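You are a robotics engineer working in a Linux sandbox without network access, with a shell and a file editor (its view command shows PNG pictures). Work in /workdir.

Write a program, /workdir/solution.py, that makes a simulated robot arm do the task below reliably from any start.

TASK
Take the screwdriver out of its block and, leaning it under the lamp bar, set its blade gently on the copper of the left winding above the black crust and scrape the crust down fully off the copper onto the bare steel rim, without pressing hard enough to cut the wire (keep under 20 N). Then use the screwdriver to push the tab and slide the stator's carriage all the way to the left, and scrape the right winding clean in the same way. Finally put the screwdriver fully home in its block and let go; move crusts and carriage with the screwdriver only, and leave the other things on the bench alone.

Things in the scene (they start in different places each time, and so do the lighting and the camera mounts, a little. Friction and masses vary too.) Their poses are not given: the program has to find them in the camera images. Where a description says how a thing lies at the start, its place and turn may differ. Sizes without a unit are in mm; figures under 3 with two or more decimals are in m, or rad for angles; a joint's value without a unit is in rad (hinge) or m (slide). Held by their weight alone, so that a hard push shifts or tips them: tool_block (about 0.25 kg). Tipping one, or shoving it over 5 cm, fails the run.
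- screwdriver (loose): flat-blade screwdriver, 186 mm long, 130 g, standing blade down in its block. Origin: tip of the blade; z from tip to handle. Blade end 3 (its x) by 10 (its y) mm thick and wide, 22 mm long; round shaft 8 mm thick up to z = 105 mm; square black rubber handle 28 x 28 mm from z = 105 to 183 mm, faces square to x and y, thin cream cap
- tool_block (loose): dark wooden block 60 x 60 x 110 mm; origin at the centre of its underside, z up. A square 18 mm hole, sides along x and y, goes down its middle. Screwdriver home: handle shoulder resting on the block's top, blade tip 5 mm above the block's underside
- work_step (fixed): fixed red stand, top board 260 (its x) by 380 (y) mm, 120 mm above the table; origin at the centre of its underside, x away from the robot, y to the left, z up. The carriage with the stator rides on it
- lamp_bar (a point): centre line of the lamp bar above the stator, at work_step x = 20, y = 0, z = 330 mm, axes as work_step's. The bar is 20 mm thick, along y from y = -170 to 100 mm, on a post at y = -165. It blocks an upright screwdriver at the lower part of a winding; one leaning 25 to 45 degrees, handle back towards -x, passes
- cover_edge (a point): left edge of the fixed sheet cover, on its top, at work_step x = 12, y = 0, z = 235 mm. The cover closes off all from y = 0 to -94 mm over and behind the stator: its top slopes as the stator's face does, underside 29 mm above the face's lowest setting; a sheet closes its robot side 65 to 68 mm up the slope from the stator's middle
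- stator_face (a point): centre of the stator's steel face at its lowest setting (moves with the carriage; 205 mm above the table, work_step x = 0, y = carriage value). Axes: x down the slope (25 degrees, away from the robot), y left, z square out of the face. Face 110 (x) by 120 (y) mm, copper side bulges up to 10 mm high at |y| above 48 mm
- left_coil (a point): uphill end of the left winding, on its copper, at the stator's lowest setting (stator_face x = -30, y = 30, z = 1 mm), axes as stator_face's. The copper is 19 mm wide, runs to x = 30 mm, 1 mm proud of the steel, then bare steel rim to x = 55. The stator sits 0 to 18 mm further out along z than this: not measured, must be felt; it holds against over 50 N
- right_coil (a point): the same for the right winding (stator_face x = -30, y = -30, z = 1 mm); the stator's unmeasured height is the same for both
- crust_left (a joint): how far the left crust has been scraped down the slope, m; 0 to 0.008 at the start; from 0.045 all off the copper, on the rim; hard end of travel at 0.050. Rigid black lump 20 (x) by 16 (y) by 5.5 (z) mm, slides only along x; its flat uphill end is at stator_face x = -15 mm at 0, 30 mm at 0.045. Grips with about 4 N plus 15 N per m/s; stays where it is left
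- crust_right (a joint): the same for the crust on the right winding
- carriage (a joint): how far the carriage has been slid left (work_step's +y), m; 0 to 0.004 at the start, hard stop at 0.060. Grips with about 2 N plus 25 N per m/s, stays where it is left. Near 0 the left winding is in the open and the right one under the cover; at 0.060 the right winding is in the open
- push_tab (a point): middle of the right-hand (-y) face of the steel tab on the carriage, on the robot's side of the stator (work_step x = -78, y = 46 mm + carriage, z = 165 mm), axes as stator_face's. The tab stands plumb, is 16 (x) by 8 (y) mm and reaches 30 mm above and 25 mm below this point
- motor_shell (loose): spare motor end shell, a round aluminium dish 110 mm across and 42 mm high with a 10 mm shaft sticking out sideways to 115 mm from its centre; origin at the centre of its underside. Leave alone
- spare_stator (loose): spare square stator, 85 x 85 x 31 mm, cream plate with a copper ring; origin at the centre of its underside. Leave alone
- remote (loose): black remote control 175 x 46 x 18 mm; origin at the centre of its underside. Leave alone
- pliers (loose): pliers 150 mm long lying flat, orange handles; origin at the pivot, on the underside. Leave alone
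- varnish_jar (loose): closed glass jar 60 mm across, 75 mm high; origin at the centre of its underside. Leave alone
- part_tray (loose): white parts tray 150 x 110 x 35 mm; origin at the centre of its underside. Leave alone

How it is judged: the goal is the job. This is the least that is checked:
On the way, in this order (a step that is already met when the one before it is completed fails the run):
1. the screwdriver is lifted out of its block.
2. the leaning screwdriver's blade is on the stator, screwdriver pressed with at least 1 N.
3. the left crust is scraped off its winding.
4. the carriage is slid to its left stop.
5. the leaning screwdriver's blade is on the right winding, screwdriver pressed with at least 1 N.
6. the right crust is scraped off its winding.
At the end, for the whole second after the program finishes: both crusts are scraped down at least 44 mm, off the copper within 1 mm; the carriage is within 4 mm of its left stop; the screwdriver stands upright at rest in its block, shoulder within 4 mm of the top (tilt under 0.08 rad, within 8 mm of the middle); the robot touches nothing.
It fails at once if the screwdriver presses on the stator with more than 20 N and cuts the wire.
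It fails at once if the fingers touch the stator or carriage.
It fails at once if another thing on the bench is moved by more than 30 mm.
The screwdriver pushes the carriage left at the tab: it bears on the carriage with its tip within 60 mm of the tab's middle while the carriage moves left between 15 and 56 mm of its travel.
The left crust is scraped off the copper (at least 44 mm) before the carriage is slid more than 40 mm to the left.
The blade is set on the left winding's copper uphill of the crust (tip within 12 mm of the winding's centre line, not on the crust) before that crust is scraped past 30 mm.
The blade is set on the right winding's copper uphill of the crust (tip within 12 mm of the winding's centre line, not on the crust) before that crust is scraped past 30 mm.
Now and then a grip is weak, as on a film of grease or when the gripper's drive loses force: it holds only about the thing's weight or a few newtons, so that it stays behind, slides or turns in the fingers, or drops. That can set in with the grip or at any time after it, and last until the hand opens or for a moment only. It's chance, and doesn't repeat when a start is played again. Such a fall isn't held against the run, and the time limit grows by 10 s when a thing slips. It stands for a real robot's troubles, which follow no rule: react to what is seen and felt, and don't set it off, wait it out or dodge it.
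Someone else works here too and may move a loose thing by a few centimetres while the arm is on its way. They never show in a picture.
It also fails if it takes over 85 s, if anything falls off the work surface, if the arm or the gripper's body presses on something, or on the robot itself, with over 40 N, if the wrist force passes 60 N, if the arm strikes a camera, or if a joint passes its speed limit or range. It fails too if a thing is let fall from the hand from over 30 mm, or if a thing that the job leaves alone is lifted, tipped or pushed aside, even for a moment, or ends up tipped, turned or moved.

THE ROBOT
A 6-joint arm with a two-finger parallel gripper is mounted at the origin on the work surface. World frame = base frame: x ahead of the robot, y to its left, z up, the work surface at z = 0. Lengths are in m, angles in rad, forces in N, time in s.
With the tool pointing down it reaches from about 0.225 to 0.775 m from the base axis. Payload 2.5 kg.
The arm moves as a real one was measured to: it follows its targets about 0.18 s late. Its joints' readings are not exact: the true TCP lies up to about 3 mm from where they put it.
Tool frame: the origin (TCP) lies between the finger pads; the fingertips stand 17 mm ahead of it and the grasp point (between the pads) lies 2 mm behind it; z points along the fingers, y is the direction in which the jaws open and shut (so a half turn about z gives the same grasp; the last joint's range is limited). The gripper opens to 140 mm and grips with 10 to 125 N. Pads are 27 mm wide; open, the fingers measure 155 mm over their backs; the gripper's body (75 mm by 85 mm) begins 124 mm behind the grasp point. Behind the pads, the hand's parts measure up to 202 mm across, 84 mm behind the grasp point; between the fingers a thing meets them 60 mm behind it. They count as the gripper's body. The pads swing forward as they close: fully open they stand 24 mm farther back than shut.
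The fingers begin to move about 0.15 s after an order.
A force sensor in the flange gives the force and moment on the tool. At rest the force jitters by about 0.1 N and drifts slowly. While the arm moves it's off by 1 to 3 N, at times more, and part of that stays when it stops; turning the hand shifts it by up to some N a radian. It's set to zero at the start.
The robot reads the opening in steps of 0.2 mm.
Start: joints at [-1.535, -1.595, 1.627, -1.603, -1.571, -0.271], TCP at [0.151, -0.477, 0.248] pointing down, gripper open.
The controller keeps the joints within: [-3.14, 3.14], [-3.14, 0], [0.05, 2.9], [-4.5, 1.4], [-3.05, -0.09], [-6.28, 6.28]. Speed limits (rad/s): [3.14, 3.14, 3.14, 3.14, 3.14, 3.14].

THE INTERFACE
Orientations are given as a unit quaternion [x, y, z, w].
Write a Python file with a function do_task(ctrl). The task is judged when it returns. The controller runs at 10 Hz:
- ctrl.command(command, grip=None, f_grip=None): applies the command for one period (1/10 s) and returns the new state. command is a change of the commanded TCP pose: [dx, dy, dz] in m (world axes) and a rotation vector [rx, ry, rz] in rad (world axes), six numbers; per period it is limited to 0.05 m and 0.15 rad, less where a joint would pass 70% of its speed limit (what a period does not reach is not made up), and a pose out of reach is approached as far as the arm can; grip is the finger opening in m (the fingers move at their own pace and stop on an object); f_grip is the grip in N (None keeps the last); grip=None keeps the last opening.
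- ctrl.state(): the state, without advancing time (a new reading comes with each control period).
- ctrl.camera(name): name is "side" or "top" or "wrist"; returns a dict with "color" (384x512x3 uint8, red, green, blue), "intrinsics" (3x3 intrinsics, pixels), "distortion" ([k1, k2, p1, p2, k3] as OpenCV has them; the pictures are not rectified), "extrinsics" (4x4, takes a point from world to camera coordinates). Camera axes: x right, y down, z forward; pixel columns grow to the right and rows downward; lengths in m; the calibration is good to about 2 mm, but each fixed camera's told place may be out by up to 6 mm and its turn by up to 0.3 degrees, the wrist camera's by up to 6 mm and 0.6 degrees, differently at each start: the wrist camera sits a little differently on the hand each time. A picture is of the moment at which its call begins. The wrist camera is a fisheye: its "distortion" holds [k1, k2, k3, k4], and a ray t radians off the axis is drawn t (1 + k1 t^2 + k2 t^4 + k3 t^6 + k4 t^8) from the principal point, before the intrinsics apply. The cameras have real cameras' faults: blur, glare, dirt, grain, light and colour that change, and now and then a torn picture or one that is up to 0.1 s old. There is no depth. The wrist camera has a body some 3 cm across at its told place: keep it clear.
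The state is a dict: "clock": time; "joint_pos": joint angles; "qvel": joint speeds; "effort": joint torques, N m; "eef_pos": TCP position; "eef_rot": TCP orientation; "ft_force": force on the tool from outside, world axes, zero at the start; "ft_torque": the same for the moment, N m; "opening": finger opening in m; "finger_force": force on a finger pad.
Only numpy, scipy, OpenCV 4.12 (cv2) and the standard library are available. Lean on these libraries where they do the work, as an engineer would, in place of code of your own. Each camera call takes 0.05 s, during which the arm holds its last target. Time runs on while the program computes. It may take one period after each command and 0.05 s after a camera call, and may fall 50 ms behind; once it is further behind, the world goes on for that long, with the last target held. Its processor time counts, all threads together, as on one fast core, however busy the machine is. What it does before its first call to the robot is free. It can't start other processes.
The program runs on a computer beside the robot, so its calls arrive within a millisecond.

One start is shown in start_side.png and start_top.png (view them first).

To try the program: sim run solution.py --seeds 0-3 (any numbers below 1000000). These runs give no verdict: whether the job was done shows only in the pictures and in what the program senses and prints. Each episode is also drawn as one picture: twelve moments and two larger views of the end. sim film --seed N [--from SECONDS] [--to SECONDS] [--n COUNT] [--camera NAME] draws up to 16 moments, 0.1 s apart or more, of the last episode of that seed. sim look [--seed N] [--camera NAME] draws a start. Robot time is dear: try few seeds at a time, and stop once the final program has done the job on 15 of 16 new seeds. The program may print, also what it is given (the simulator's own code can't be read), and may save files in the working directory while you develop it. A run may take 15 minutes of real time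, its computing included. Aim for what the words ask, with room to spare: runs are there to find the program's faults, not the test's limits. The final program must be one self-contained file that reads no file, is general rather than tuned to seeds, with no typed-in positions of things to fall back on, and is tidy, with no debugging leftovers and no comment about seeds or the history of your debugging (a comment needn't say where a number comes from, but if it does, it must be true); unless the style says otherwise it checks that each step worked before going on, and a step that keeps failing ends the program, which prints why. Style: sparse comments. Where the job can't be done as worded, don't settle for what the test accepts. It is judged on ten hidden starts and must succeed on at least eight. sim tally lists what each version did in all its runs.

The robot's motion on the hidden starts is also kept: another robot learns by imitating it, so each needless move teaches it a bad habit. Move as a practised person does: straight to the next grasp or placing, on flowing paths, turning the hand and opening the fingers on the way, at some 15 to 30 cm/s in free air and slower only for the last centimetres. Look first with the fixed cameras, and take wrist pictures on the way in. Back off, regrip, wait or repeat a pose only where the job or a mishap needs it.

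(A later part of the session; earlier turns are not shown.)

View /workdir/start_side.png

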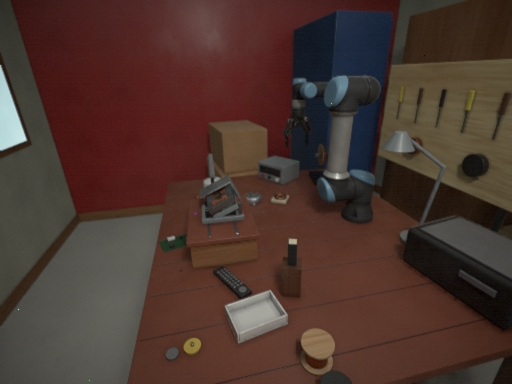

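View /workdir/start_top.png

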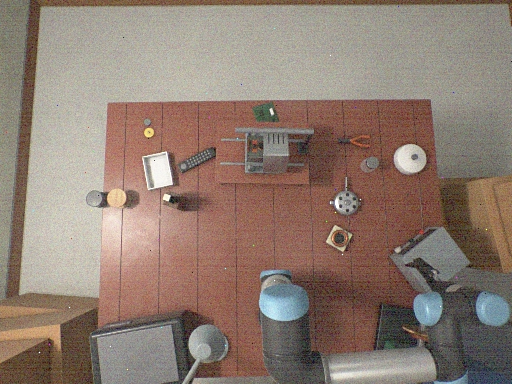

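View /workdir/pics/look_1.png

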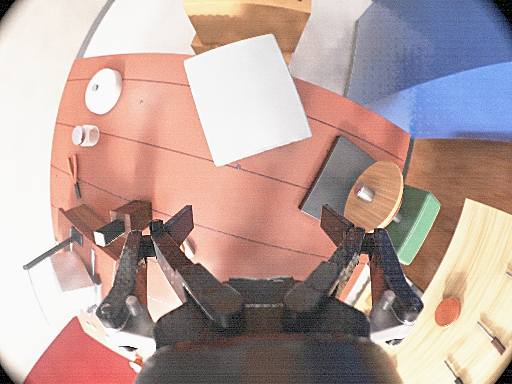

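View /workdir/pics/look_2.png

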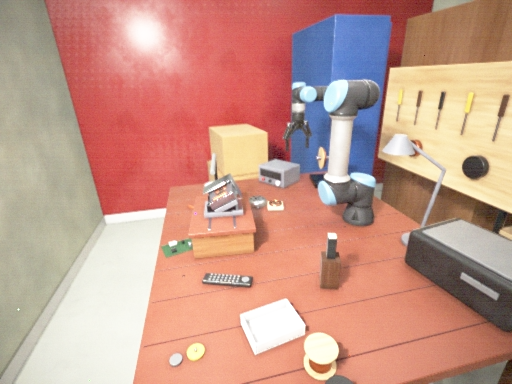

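```bash
cd /workdir; cat > lib.py <<'E'
import numpy as np, cv2, pickle
from scipy.spatial.transform import Rotation as Rot
np.set_printoptions(precision=4,suppress=True,linewidth=160)
def proj(c,P,E=None):
    E=c['extrinsics'] if E is None else E
    P=np.atleast_2d(P)@E[:3,:3].T+E[:3,3]; K=c['intrinsics'];d=c['distortion']
    if len(d)==4:
        r=np.hypot(P[:,0],P[:,1])+1e-12;t=np.arctan2(r,P[:,2]);s=t*(1+d[0]*t**2+d[1]*t**4+d[2]*t**6+d[3]*t**8)/r
        xy=P[:,:2]*s[:,None]
    else:
        xy=P[:,:2]/P[:,2:];r=(xy**2).sum(1);xy=xy*(1+d[0]*r+d[1]*r*r+d[4]*r**3)[:,None]
    return xy*[K[0,0],K[1,1]]+K[:2,2]
def ray(c,uv):
    uv=np.array(uv,float).reshape(-1,1,2);d=np.array(c['distortion'])
    n=(cv2.fisheye.undistortPoints(uv,c['intrinsics'],d) if len(d)==4 else cv2.undistortPoints(uv,c['intrinsics'],d)).reshape(-1,2)
    T=np.linalg.inv(c['extrinsics']);return T[:3,3],np.c_[n,np.ones(len(n))]@T[:3,:3].T
def onz(c,uv,z):
    o,d=ray(c,uv);return o+d*((z-o[2])/d[:,2:])
E
python3 -c "
from lib import *
for i,(a,b,cap) in enumerate([((462,172),(704,219),(750,377)),((380,170),(610,121),(768,280)),((432,151),(667,197),(690,377)),((382,196),(624,192),(745,390))]):
    c=pickle.load(open(f'd/s{i}.pkl','rb'))['top'][0]
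    f=lambda p:(np.array(p)+.5)/3-.5+[110,90]
    A=onz(c,f(a),.33)[0];B=onz(c,f(b),.33)[0];u=(A-B)/np.linalg.norm(A-B);yaw=np.arctan2(-u[0],u[1])
    print(np.linalg.norm(A-B),(A+B)/2+u*.035-.02*np.array([u[1],-u[0],0]),yaw,onz(c,f(cap),.191))
W=[pickle.load(open(f'd/s{i}.pkl','rb'))['wrist'][0]['color'][170:,60:460] for i in range(4)]
cv2.imwrite('w.png',cv2.resize(np.vstack([np.hstack(W[:2]),np.hstack(W[2:])]),None,fx=2.4,fy=2.4,interpolation=cv2.INTER_CUBIC)[...,::-1])
"
```

View /workdir/w.png

```text
0.2698468106110226 [ 0.6055 -0.0554  0.33  ] -0.20274738462683042 [[ 0.426 -0.313  0.191]]
0.26657077723255246 [0.6476 0.0421 0.33  ] 0.19744119325221168 [[ 0.5373 -0.3343  0.191 ]]
0.27144614713606613 [ 0.6388 -0.015   0.33  ] -0.1759437031414723 [[ 0.4347 -0.2483  0.191 ]]
0.27038147613886343 [0.5863 0.055  0.33  ] 0.03905898837698644 [[ 0.3994 -0.2902  0.191 ]]
```

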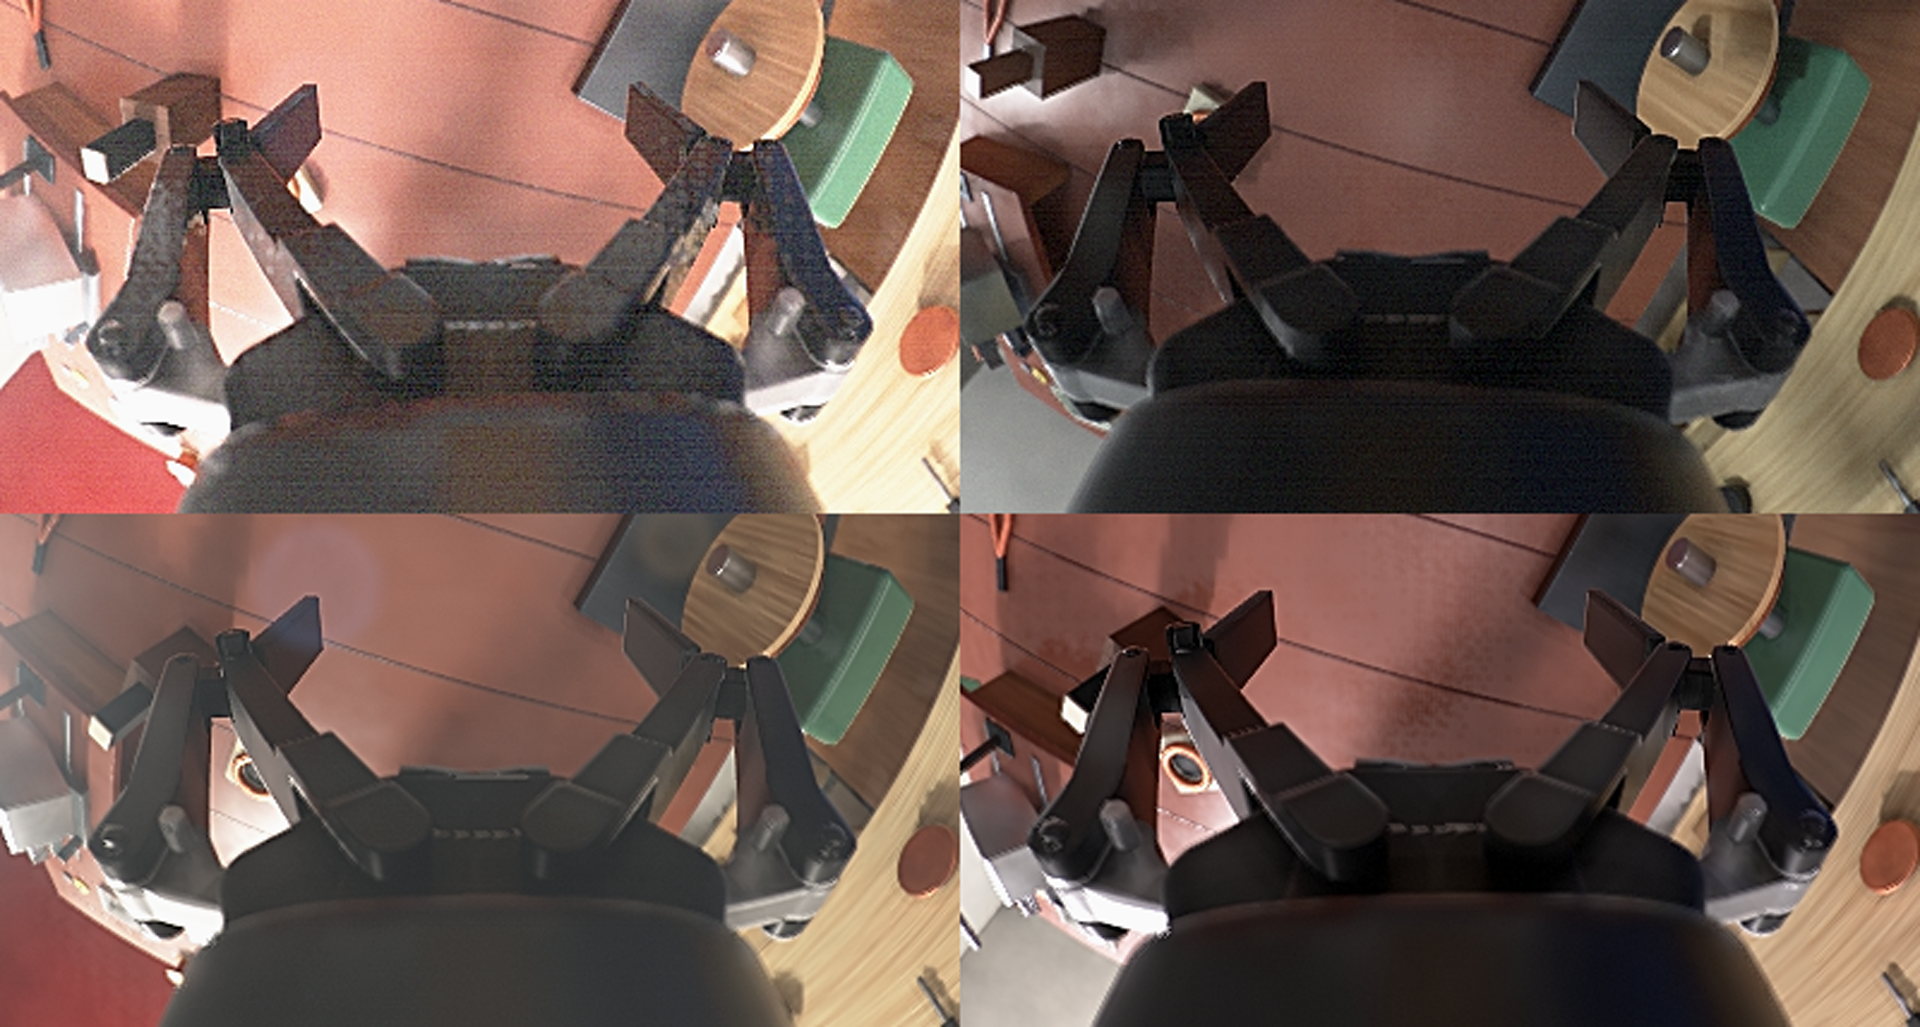

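```bash
cd /workdir; cat > survey.py <<'E'
import numpy as np, pickle
from scipy.spatial.transform import Rotation as Rot
DOWN=Rot.from_euler('x',np.pi)
def do_task(ctrl):
    s=ctrl.state(); P=[s['eef_pos'].copy(),Rot.from_quat(s['eef_rot'])]
    pics=[];log=[]
    def snap(n='wrist'):
        c=ctrl.camera(n);c['name']=n;c['s']=ctrl.state();pics.append(c)
    def go(p,R,grip=None,wait=4):
        p0,R0=P;rv=(R*R0.inv()).as_rotvec()
        n=int(max(np.linalg.norm(p-p0)/.018,np.linalg.norm(rv)/.07,3))+1
        for i in range(1,n+1+wait):
            u=min(i/n,1);u=u*u*(3-2*u);q=p0+(p-p0)*u;Q=Rot.from_rotvec(rv*u)*R0
            s=ctrl.command(np.r_[q-P[0],(Q*P[1].inv()).as_rotvec()],grip,100);P[:]=q,Q;log.append((q,s))
    def ori(yaw,lean=0,roll=0): return Rot.from_euler('z',yaw)*Rot.from_euler('y',-lean)*Rot.from_euler('x',roll)*DOWN
    S=np.array([.5863,.055,0]);B=np.array([.3994,-.2902,.191])
    snap('top');snap('side');snap()
    for p,R in [(B+[-.08,-.06,.08],ori(-.7)),(B+[-.03,0,.06],ori(-.2)),(B+[0,0,.03],ori(-.2)),(B+[0,0,.03],ori(1.2)),
      (S+[-.2,-.2,.36],ori(0,.3)),(S+[-.16,.03,.36],ori(0,.55)),(S+[-.1,.03,.31],ori(0,.55)),(S+[-.12,.03,.29],ori(0,0)),(S+[-.17,.03,.2],ori(0,.3)),
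      (S+[-.15,.03,.2],ori(0,.8)),(S+[-.15,.18,.24],ori(-.7,.5)),(S+[-.03,.2,.2],ori(-1.57,.9)),(S+[-.03,.2,.18],ori(-1.57,1.25))]:
        go(p,R);snap();print(ctrl.state()['eef_pos']-p,ctrl.state()['ft_force'],ctrl.state()['clock'])
    pickle.dump((pics,log),open('d/survey.pkl','wb'))
E
sim run survey.py --seeds 3; python3 -c "
from lib import *
p,l=pickle.load(open('d/survey.pkl','rb'))
I=[c['color'] for c in p[4:]]
cv2.imwrite('w.png',np.vstack([np.hstack(I[i:i+4]) for i in (0,4,8)])[...,::-1])"
```

View /workdir/w.png

```text
seed 3: ran (20.6 s)
  peaks (forces smoothed over 0.04 s; joint_speed as a share of its limit): {'wrist_N': 1.59, 'joint_speed': 0.57}
  printed:
    [-1.27270611e-04 -8.22047944e-05 -1.72570068e-05] [-1.00023276  0.02714424 -0.33588206] 1.8
    [-8.45875904e-05 -9.43544253e-05  4.41622151e-05] [-1.12974458 -0.17377455 -0.24148892] 3.05
    [-1.63950526e-04  1.18350289e-05  1.18385471e-04] [-1.33756981  0.23988168 -0.05687423] 3.9
    [-1.21744569e-05  1.17400250e-06 -3.79737782e-06] [-2.03562319 -0.90949997  0.16822071] 6.45
    [-1.61352070e-05 -5.68181812e-05 -4.24098200e-05] [-1.34399754 -0.05765035 -0.91785905] 8.7
    [-5.09469983e-05 -1.46848567e-04  7.06062123e-06] [-1.49897211 -0.36203064 -0.80106781] 10.45
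    [-2.33356550e-04  7.94505569e-06  1.66573834e-04] [-1.35603453  0.09608687 -0.78575149] 11.4
    [6.04192896e-05 3.71746896e-06 8.37315635e-07] [-1.08155562  0.05738389 -0.33505207] 12.65
    [ 8.63985772e-05 -5.07626808e-06  2.54371446e-04] [-1.07814211  0.15155989 -0.2943438 ] 13.7
    [-3.77130673e-05 -5.60082570e-06 -2.17649557e-05] [-1.54963923  0.12529504 -0.77761497] 14.95
    [ 1.85668301e-05 -1.26356928e-04 -2.14446656e-05] [-0.61406367 -0.23920475 -0.5047639 ] 16.5
    [-7.44231026e-05 -1.32919888e-05 -2.69624054e-05] [ 0.22071713 -0.6653202  -0.31835407] 18.35
    [-4.40747624e-05  8.40325529e-06 -2.77645100e-05] [ 0.05413922 -0.65936615 -0.39001895] 19.3
seed 3 drawn, picture: /workdir/pics/film_5_3.png
1 run
```

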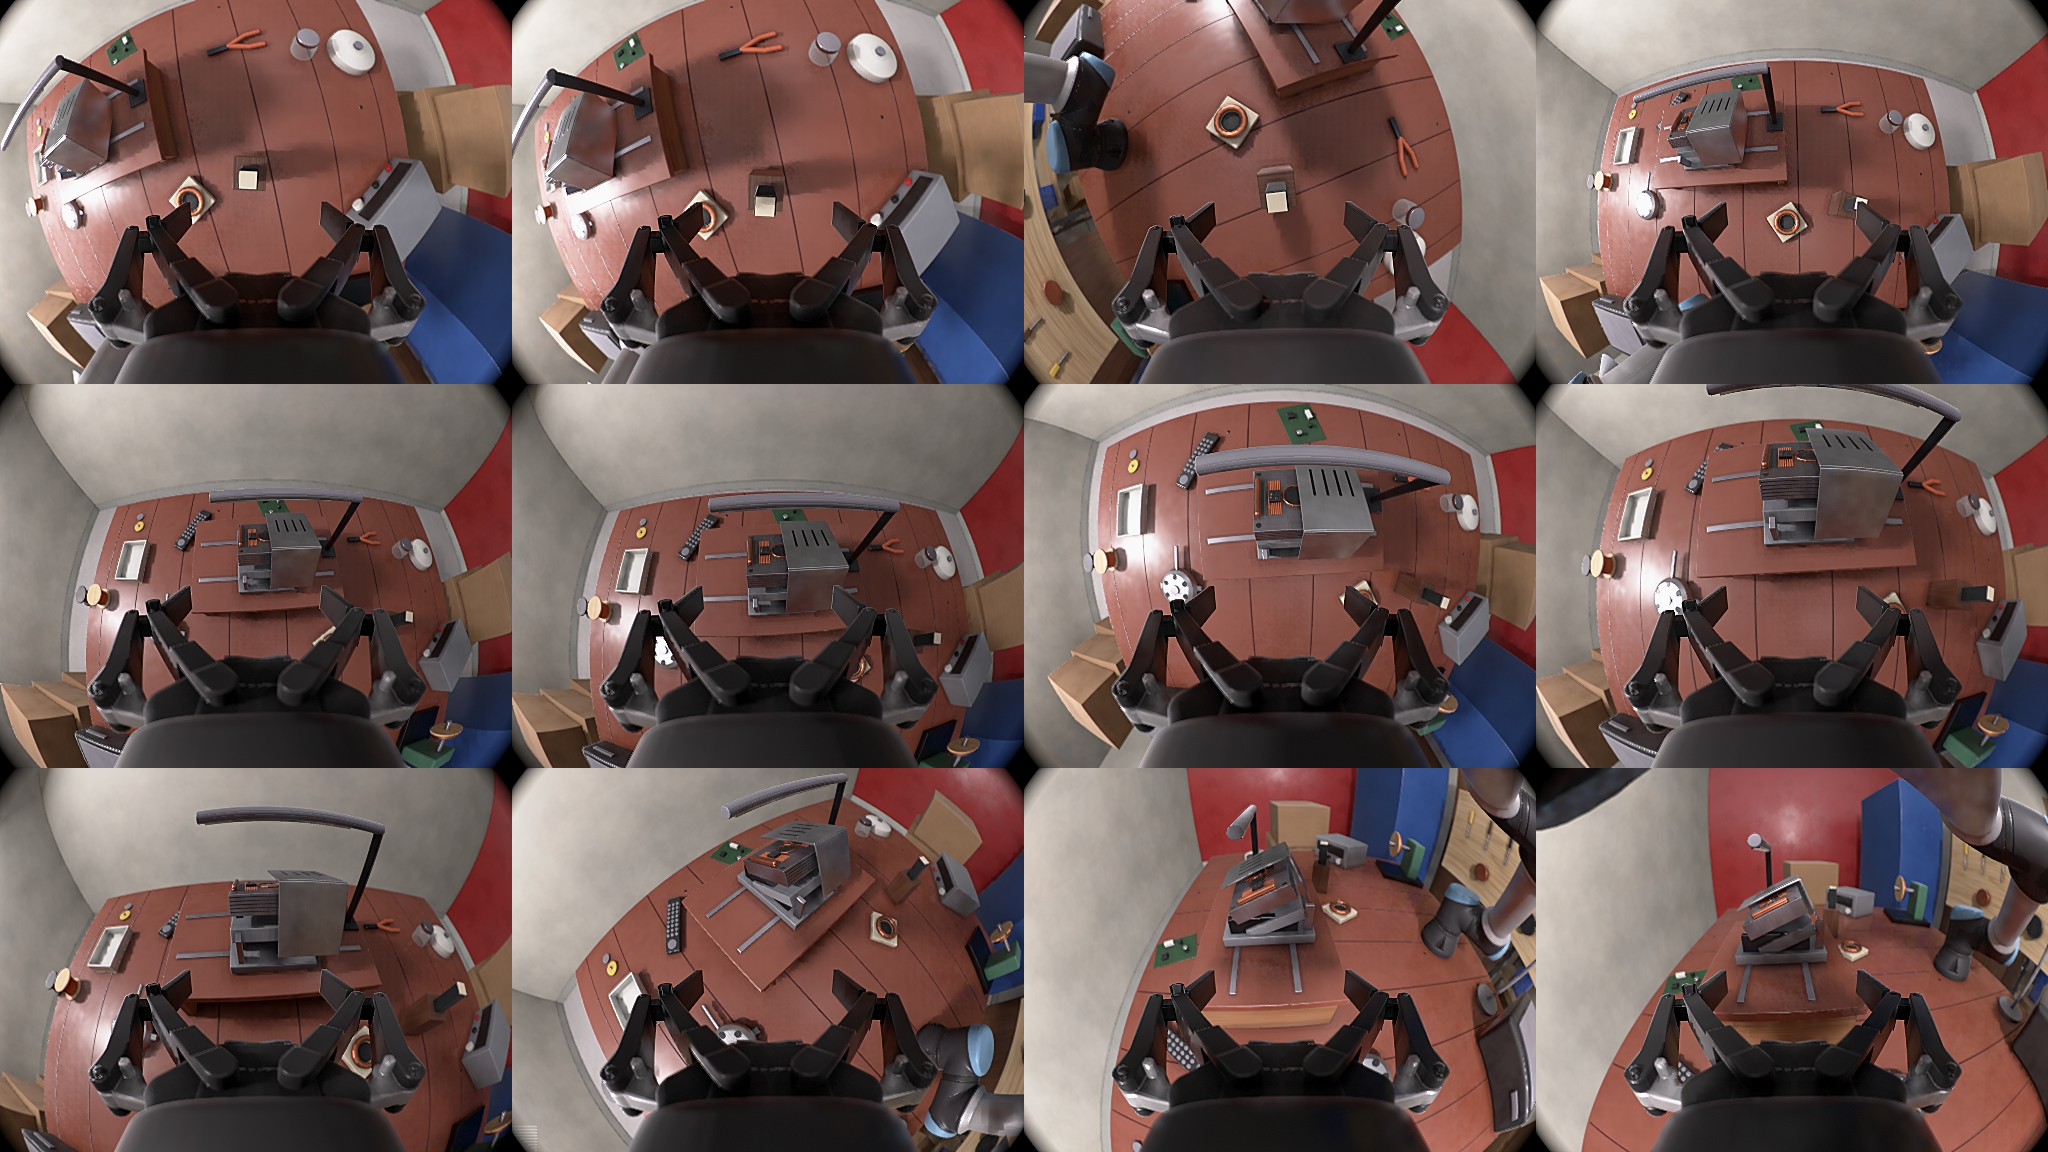

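```bash
cd /workdir; cat > mdl.py <<'E'
from lib import *
import itertools
def T(p=(0,0,0),R=None):
    M=np.eye(4);M[:3,3]=p
    if R is not None:M[:3,:3]=R.as_matrix()
    return M
def ap(M,P): return np.asarray(P)@M[:3,:3].T+M[:3,3]
FACE=T((0,0,.205),Rot.from_euler('y',25,degrees=True))
def edges(b):
    b=np.array(b,float).reshape(3,2)/1000
    for a in range(3):
        for i,j in itertools.product((0,1),(0,1)):
            p=np.zeros((2,3));p[:,a]=b[a];p[:,(a+1)%3]=b[(a+1)%3,i];p[:,(a+2)%3]=b[(a+2)%3,j];yield p
E
python3 -c "
from mdl import *
p,l=pickle.load(open('d/survey.pkl','rb'))
S=T((.5863,.055,0),Rot.from_euler('z',.039))
I=[]
for k in (9,10,11,13,14,15):
    c=p[k];u=proj(c,ap(S,[-.03,0,.2]))[0].astype(int);x0,y0=u[0]-85,max(u[1]-85,0)
    im=cv2.resize(c['color'][y0:y0+170,x0:x0+170],None,fx=4,fy=4,interpolation=cv2.INTER_CUBIC);print(k,x0,y0)
    I.append(((im/255)**.75*255).astype(np.uint8))
cv2.imwrite('w.png',np.vstack([np.hstack(I[i:i+3]) for i in (0,3)])[...,::-1])"
```

View /workdir/w.png

```text
9 188 102
10 191 50
11 194 13
13 205 11
14 170 33
15 170 57
```

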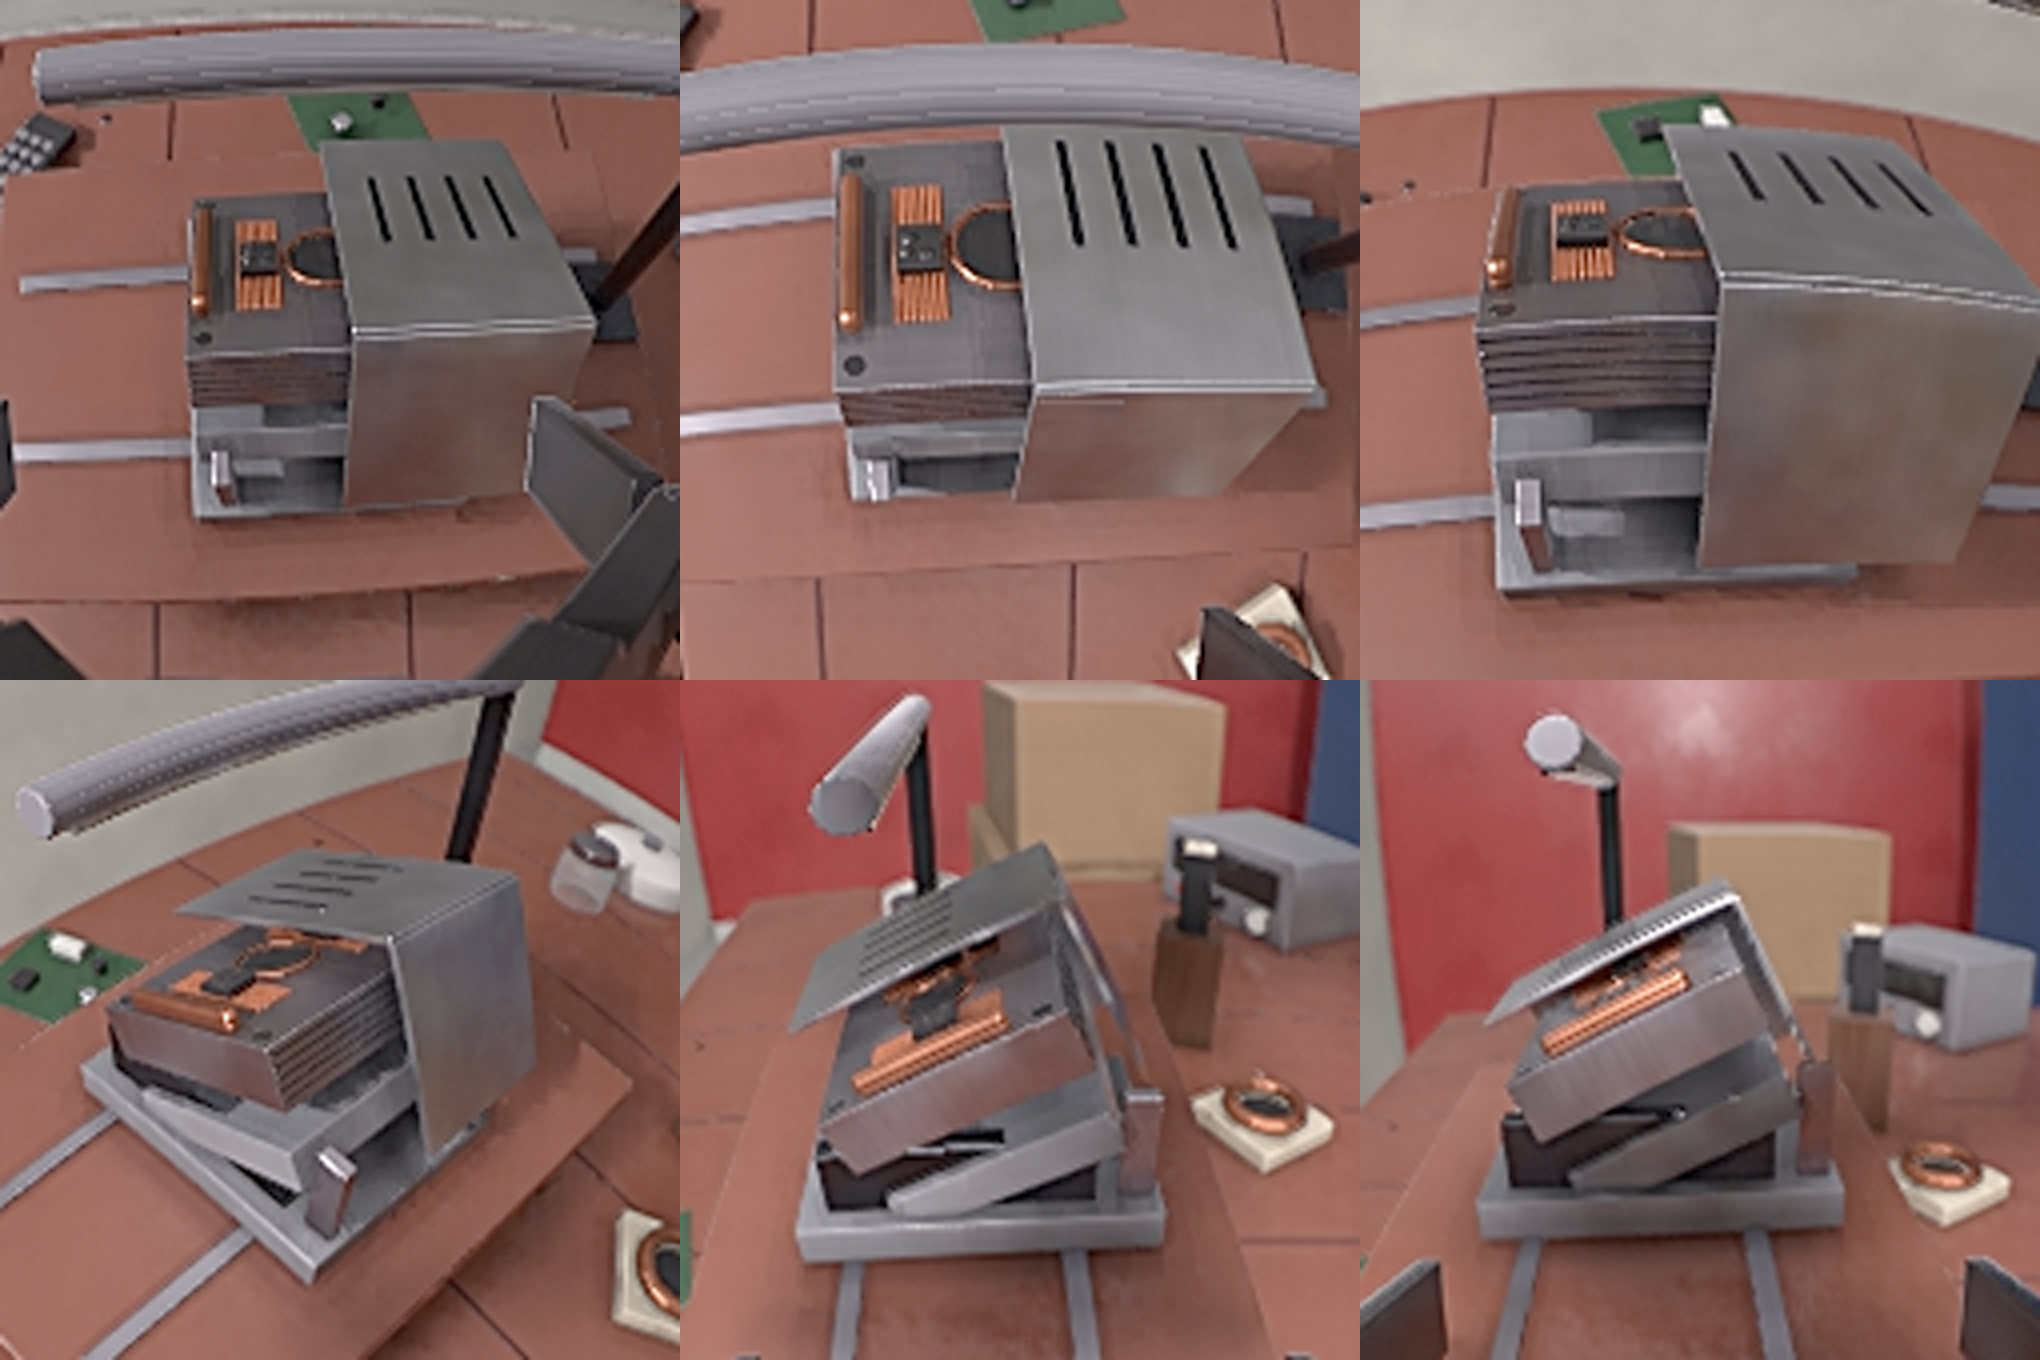

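```bash
cd /workdir; cat > tri.py <<'E'
from mdl import *
from scipy.optimize import least_squares
p,l=pickle.load(open('d/survey.pkl','rb'))
off={9:(188,102,0,0),10:(191,50,680,0),11:(194,13,1360,0),13:(205,11,0,680),14:(170,33,680,680),15:(170,57,1360,680)}
O=dict(
covFL={9:(321,142),10:(1000,127),11:(1663,125),13:(176,911),14:(789,1031),15:(1484,1023)},
covFR={9:(501,141),10:(1246,134),11:(1904,141),13:(305,850),14:(838,940)},
covNL={9:(353,329),10:(1035,383),11:(1722,274),13:(391,936),14:(1060,897),15:(1737,894)},
covNR={9:(594,320),10:(1315,383),13:(517,872),14:(1045,842)},
shBL={9:(345,506),10:(1015,500),11:(1701,567),13:(428,1166)},
shBR={10:(1230,494),11:(1955,562),13:(537,1067)},
s1a={9:(372,177),10:(1061,141),11:(1732,151),13:(249,904)},s1b={9:(387,240),10:(1078,246),11:(1762,199),13:(327,905)},
s2a={9:(411,177),10:(1110,142),11:(1781,153)},s2b={9:(431,239),10:(1132,246),11:(1824,202)},
s4a={9:(488,177),10:(1204,146),11:(1881,164)},s4b={9:(515,237),10:(1233,249),11:(1930,215)},
stNL={9:(187,356),10:(838,391),11:(1479,326),13:(270,1064),14:(1069,1013),15:(1742,964)},
stFL={9:(193,198),10:(835,149),11:(1496,186),13:(106,1003),14:(820,1123),15:(1509,1087)},
stNLb={11:(1490,412),13:(282,1110),14:(1089,1063),15:(1769,1026)},
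caNL={9:(193,511),10:(850,497),11:(1496,576),13:(310,1266),14:(1165,1212),15:(1843,1192)},
caNLb={11:(1499,592),13:(313,1285),14:(1162,1245),15:(1841,1226)},
caFL={13:(81,1064),14:(797,1228),15:(1478,1203)},
caNRb={11:(1857,578),13:(490,1124),9:(468,504)},
railF={9:(20,285)},
tabT={9:(219,457),10:(879,470),11:(1527,492),13:(336,1162),14:(1145,1096)},
cuNL={9:(236,309),10:(892,324),11:(1552,280)},cuFR={9:(277,220),10:(941,186),11:(1606,200)},
barL={9:(36,79),13:(34,813),14:(842,804),15:(1553,741)},
)
known=dict(covNL=ap(FACE,[-.068,0,.032]),covNR=ap(FACE,[-.068,-.094,.032]),barL=[.02,.1,.33])
O.pop('railF');N=list(O)
def res(x):
    S=T((x[0],x[1],0),Rot.from_euler('z',x[2]));D=T(x[3:6],Rot.from_rotvec(x[6:9]));r=[x[3:6]/.003,x[6:9]/.005]
    for n,P in zip(N,x[9:].reshape(-1,3)):
        for k,uv in O[n].items():
            o=off[k];u=(np.array(uv)-o[2:]+.5)/4-.5+o[:2]
            r.append((proj(p[k],ap(S,P),D@p[k]['extrinsics'])[0]-u)/.5)
        if n in known:r.append((P-known[n])/.0003)
    return np.concatenate(r)
x=least_squares(res,np.r_[.5863,.055,.039,np.zeros(6),np.tile([0,0,.2],len(N))],loss='soft_l1',x_scale=.01).x
print(x[:9],res(x).std())
for n,P in zip(N,x[9:].reshape(-1,3)):print(n,(P*1000).round(1),(ap(np.linalg.inv(FACE),P)*1000).round(1))
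S=T((x[0],x[1],0),Rot.from_euler('z',x[2]));D=T(x[3:6],Rot.from_rotvec(x[6:9]))
I=[]
for k in (10,11,13,5):
    X,Y=np.mgrid[.15:-.15:601j,.22:-.22:881j]
    uv=proj(p[k],ap(S,np.c_[X.ravel(),Y.ravel(),X.ravel()*0+.121]),D@p[k]['extrinsics']).astype('f4').reshape(601,881,2)
    im=cv2.remap(p[k]['color'],uv,None,cv2.INTER_CUBIC);im[::100,::4]=255;im[::4,40::100]=255;I.append(im)
cv2.imwrite('w.png',np.vstack([np.hstack(I[:2]),np.hstack(I[2:])])[...,::-1])
E
python3 tri.py
```

View /workdir/w.png

```text
[ 0.5842  0.0559  0.0371 -0.0027 -0.0029 -0.002  -0.0071  0.0019 -0.015 ] 2.3029897734435
covFL [ 75.2  -1.6 203.5] [68.8 -1.6 30.4]
covFR [ 65.9 -92.1 211.6] [ 56.9 -92.1  33.9]
covNL [-48.1  -0.3 262.7] [-68.   -0.3  32. ]
covNR [-48.1 -93.7 262.6] [-67.9 -93.7  31.8]
shBL [-93.7  -2.5 158.2] [-65.1  -2.5 -82. ]
shBR [-94.3 -95.1 164.2] [-68.3 -95.1 -76.8]
s1a [ 44.7 -21.4 216.4] [ 35.7 -21.4  29.2]
s1b [ -1.8 -20.4 241. ] [-16.8 -20.4  31.9]
s2a [ 43.5 -39.  218.4] [ 33.8 -39.   30.6]
s2b [ -1.5 -38.9 240.4] [-16.3 -38.9  31.5]
s4a [ 44.5 -76.5 216.6] [ 35.4 -76.5  29.4]
s4b [ -0.9 -75.1 239.3] [-15.3 -75.1  30.7]
stNL [-46.   60.4 238.6] [-55.9  60.4  11.1]
stFL [ 53.1  62.3 193.7] [52.9 62.3 12.1]
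stNLb [-56.4  60.9 213.9] [-54.9  60.9 -15.7]
caNL [-89.9  69.6 142. ] [-54.9  69.6 -95. ]
caNLb [-90.5  70.4 123.9] [ -47.8   70.4 -111.7]
caFL [ 73.2  68.3 141.1] [ 93.3  68.3 -27. ]
caNRb [-93.1 -65.4 136.7] [ -55.5  -65.4 -101.3]
tabT [-77.   52.3 193.7] [-65.   52.3 -42.7]
cuNL [-24.1  41.5 229.5] [-32.2  41.5  12. ]
cuFR [ 30.8  22.8 204.9] [28.  22.8 12.9]
barL [ 20.  100.  330.1] [-34.8 100.  121.9]
```

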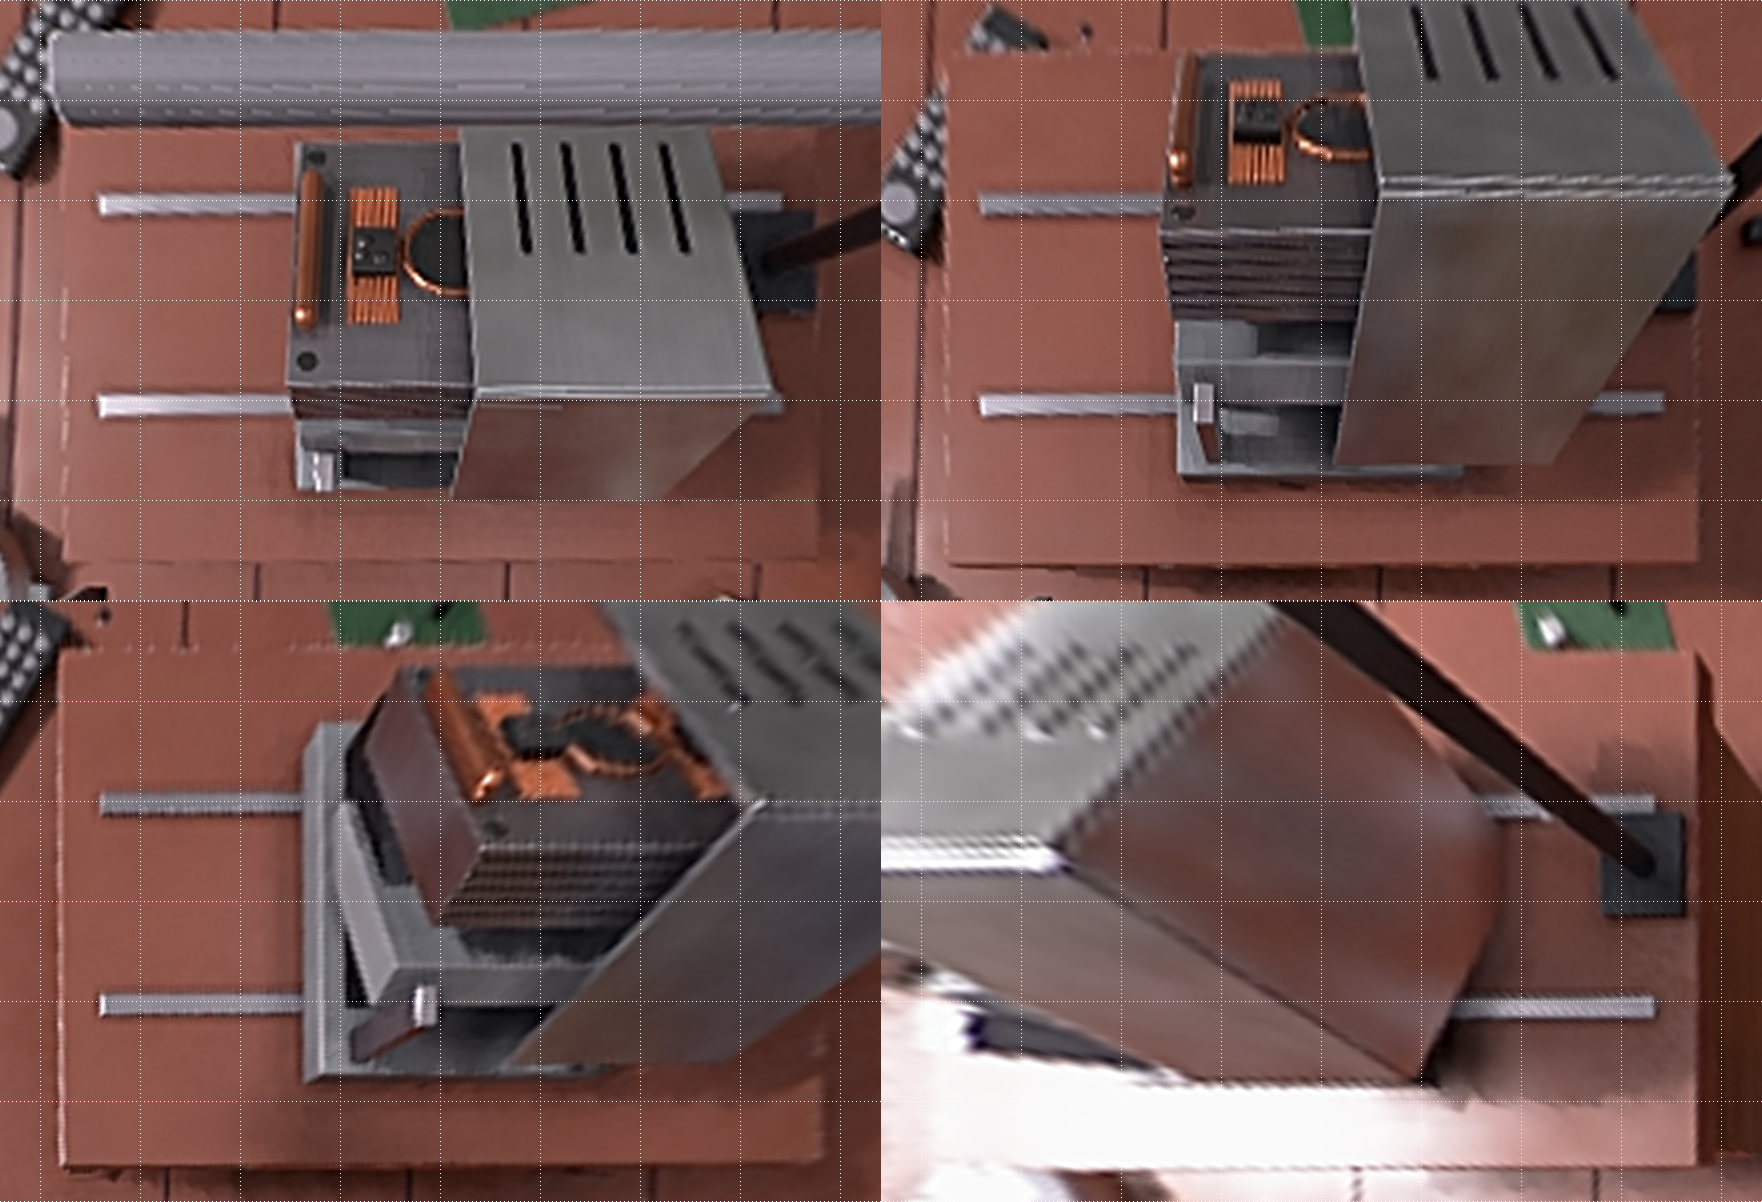

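```bash
cd /workdir; cat >> tri.py <<'E'
for n,P in zip(N,x[9:].reshape(-1,3)):
    print(n,{k:tuple(float(a) for a in (proj(p[k],ap(S,P),D@p[k]['extrinsics'])[0]-((np.array(uv)-off[k][2:]+.5)/4-.5+off[k][:2])).round(1)) for k,uv in O[n].items()})
for c in p[2:6]:
    s=c['s'];print(np.linalg.inv(c['extrinsics']@T(s['eef_pos'],Rot.from_quat(s['eef_rot'])))[:3].ravel())
for q,s in l[:22]:print(s['clock'],q,s['eef_pos'],s['ft_force'])
E
python3 tri.py | tail -50
```

```text
barL [ 20.  100.  330.1] [-34.8 100.  121.9]
covFL {9: (-0.1, -0.3), 10: (-0.4, -11.4), 11: (0.7, -0.2), 13: (-0.0, 0.3), 14: (0.8, 0.1), 15: (1.0, 0.2)}
covFR {9: (1.3, 0.8), 10: (-3.9, -7.4), 11: (-0.2, 0.2), 13: (2.3, -0.7), 14: (-0.1, -0.0)}
covNL {9: (-0.0, -0.0), 10: (-0.3, 0.6), 11: (-0.2, -0.9), 13: (-0.1, 0.7), 14: (0.1, -0.0), 15: (-0.1, 0.0)}
covNR {9: (0.9, -0.5), 10: (1.1, 0.2), 13: (0.1, 0.0), 14: (-0.1, -0.2)}
shBL {9: (-0.1, 0.2), 10: (-0.2, -0.4), 11: (0.1, 0.6), 13: (-0.1, -0.8)}
shBR {10: (-1.9, -0.2), 11: (0.6, 0.1), 13: (0.0, -0.0)}
s1a {9: (-0.3, -0.0), 10: (-0.1, -0.2), 11: (0.2, 0.4), 13: (0.1, -0.4)}
s1b {9: (0.0, 0.0), 10: (0.3, 0.1), 11: (-0.2, -0.4), 13: (0.0, 0.5)}
s2a {9: (-0.4, -0.3), 10: (-0.2, 0.1), 11: (0.7, 0.1)}
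s2b {9: (0.2, -0.0), 10: (0.4, 0.1), 11: (-0.7, -0.0)}
s4a {9: (-0.4, -0.4), 10: (-0.0, 0.1), 11: (0.3, 0.2)}
s4b {9: (-0.1, 0.0), 10: (0.1, -0.0), 11: (0.0, 0.0)}
stNL {9: (-0.1, -0.1), 10: (-0.1, -0.0), 11: (-0.0, 0.6), 13: (-0.2, -3.7), 14: (-0.4, -0.6), 15: (0.5, 1.3)}
stFL {9: (-0.4, -0.5), 10: (0.4, -0.0), 11: (0.4, 0.1), 13: (-0.4, 0.7), 14: (0.1, 0.3), 15: (0.2, -0.8)}
stNLb {11: (-0.1, -1.9), 13: (0.5, -0.5), 14: (1.1, 0.9), 15: (0.1, 0.3)}
caNL {9: (-0.3, 0.2), 10: (0.2, -0.6), 11: (-0.2, 1.5), 13: (0.3, -0.3), 14: (-0.5, 0.7), 15: (-0.1, -0.8)}
caNLb {11: (0.2, 1.1), 13: (-1.7, -0.0), 14: (-0.5, 0.0), 15: (0.2, -0.3)}
caFL {13: (0.2, 0.0), 14: (-0.1, 0.5), 15: (0.0, -0.4)}
caNRb {11: (0.3, 0.4), 13: (-0.2, -0.2), 9: (-0.4, -0.2)}
tabT {9: (-0.0, 1.0), 10: (-0.1, 0.8), 11: (0.2, 0.2), 13: (-0.9, -0.8), 14: (-1.7, 0.0)}
cuNL {9: (-0.1, 0.2), 10: (0.4, -0.1), 11: (-0.3, -0.1)}
cuFR {9: (-0.4, -0.1), 10: (-0.0, 0.0), 11: (0.3, 0.0)}
barL {9: (0.3, -1.9), 13: (-1.0, -0.0), 14: (0.4, 0.8), 15: (0.6, 0.5)}
[-0.0004 -0.9803 -0.1976  0.0663  1.     -0.0003 -0.0008  0.0002  0.0007 -0.1976  0.9803 -0.2068]
[-0.0007 -0.9803 -0.1975  0.0663  1.     -0.0006 -0.0008  0.0004  0.0007 -0.1975  0.9803 -0.2069]
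[-0.0025 -0.9803 -0.1975  0.0662  1.     -0.0023 -0.0012  0.0006  0.0007 -0.1975  0.9803 -0.207 ]
[-0.0004 -0.9803 -0.1975  0.0663  1.     -0.0002 -0.0008  0.0002  0.0007 -0.1975  0.9803 -0.207 ]
0.25 [ 0.1543 -0.4742  0.2486] [ 0.1512 -0.4765  0.2482] [-0.5425  0.0019 -0.2337]
0.35 [ 0.1635 -0.4673  0.2499] [ 0.1532 -0.475   0.2484] [-0.9252 -0.6416 -0.8252]
0.45 [ 0.1773 -0.4569  0.2518] [ 0.159  -0.4707  0.2492] [-1.2782 -1.0329 -0.6862]
0.55 [ 0.1947 -0.4439  0.2541] [ 0.1693 -0.4631  0.2506] [-0.6713 -0.1548  0.6776]
0.65 [ 0.2144 -0.4291  0.2568] [ 0.1837 -0.4525  0.2526] [-0.293  -0.1532  0.2408]
0.75 [ 0.2352 -0.4134  0.2596] [ 0.2013 -0.4396  0.2549] [-0.7107 -0.2208  0.2923]
0.85 [ 0.2561 -0.3978  0.2624] [ 0.2208 -0.4252  0.2576] [-0.3647  2.9157 -1.23  ]
0.95 [ 0.2757 -0.383   0.2651] [ 0.241  -0.4101  0.2603] [-0.247   0.2119 -0.677 ]
1.05 [ 0.2931 -0.37    0.2674] [ 0.261  -0.3951  0.2631] [-0.5799  0.9598 -2.1912]
1.15 [ 0.3069 -0.3596  0.2693] [ 0.2794 -0.3812  0.2656] [-0.743   0.7273 -0.6271]
1.25 [ 0.3161 -0.3527  0.2706] [ 0.2952 -0.3691  0.2677] [-0.5325  0.0285  0.5961]
1.35 [ 0.3194 -0.3502  0.271 ] [ 0.3071 -0.3599  0.2694] [-0.3525 -0.125   1.0861]
1.45 [ 0.3194 -0.3502  0.271 ] [ 0.3144 -0.3542  0.2704] [0.7116 0.1269 0.0525]
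1.55 [ 0.3194 -0.3502  0.271 ] [ 0.3176 -0.3516  0.2708] [-0.2609 -0.6053 -0.39  ]
1.65 [ 0.3194 -0.3502  0.271 ] [ 0.3188 -0.3507  0.2709] [-1.1119  0.059  -0.1682]
1.75 [ 0.3194 -0.3502  0.271 ] [ 0.3192 -0.3504  0.271 ] [-0.8633 -0.1796 -0.1031]
1.9 [ 0.3215 -0.3476  0.2701] [ 0.3195 -0.3501  0.2709] [-1.1482 -0.5989 -0.5081]
2.0 [ 0.3272 -0.3408  0.2679] [ 0.3208 -0.3486  0.2705] [-1.3075 -0.3218  0.3294]
2.1 [ 0.3352 -0.3312  0.2647] [ 0.3244 -0.3443  0.269 ] [-2.2569 -0.6647  0.2607]
2.2 [ 0.3444 -0.3202  0.261 ] [ 0.3305 -0.3371  0.2666] [-1.0854  0.1561 -0.3525]
2.3 [ 0.3536 -0.3092  0.2573] [ 0.3383 -0.3278  0.2635] [ 0.4521 -0.6397 -0.214 ]
2.4 [ 0.3616 -0.2996  0.2541] [ 0.347  -0.3174  0.2601] [-1.172  -0.6442  1.9734]
```

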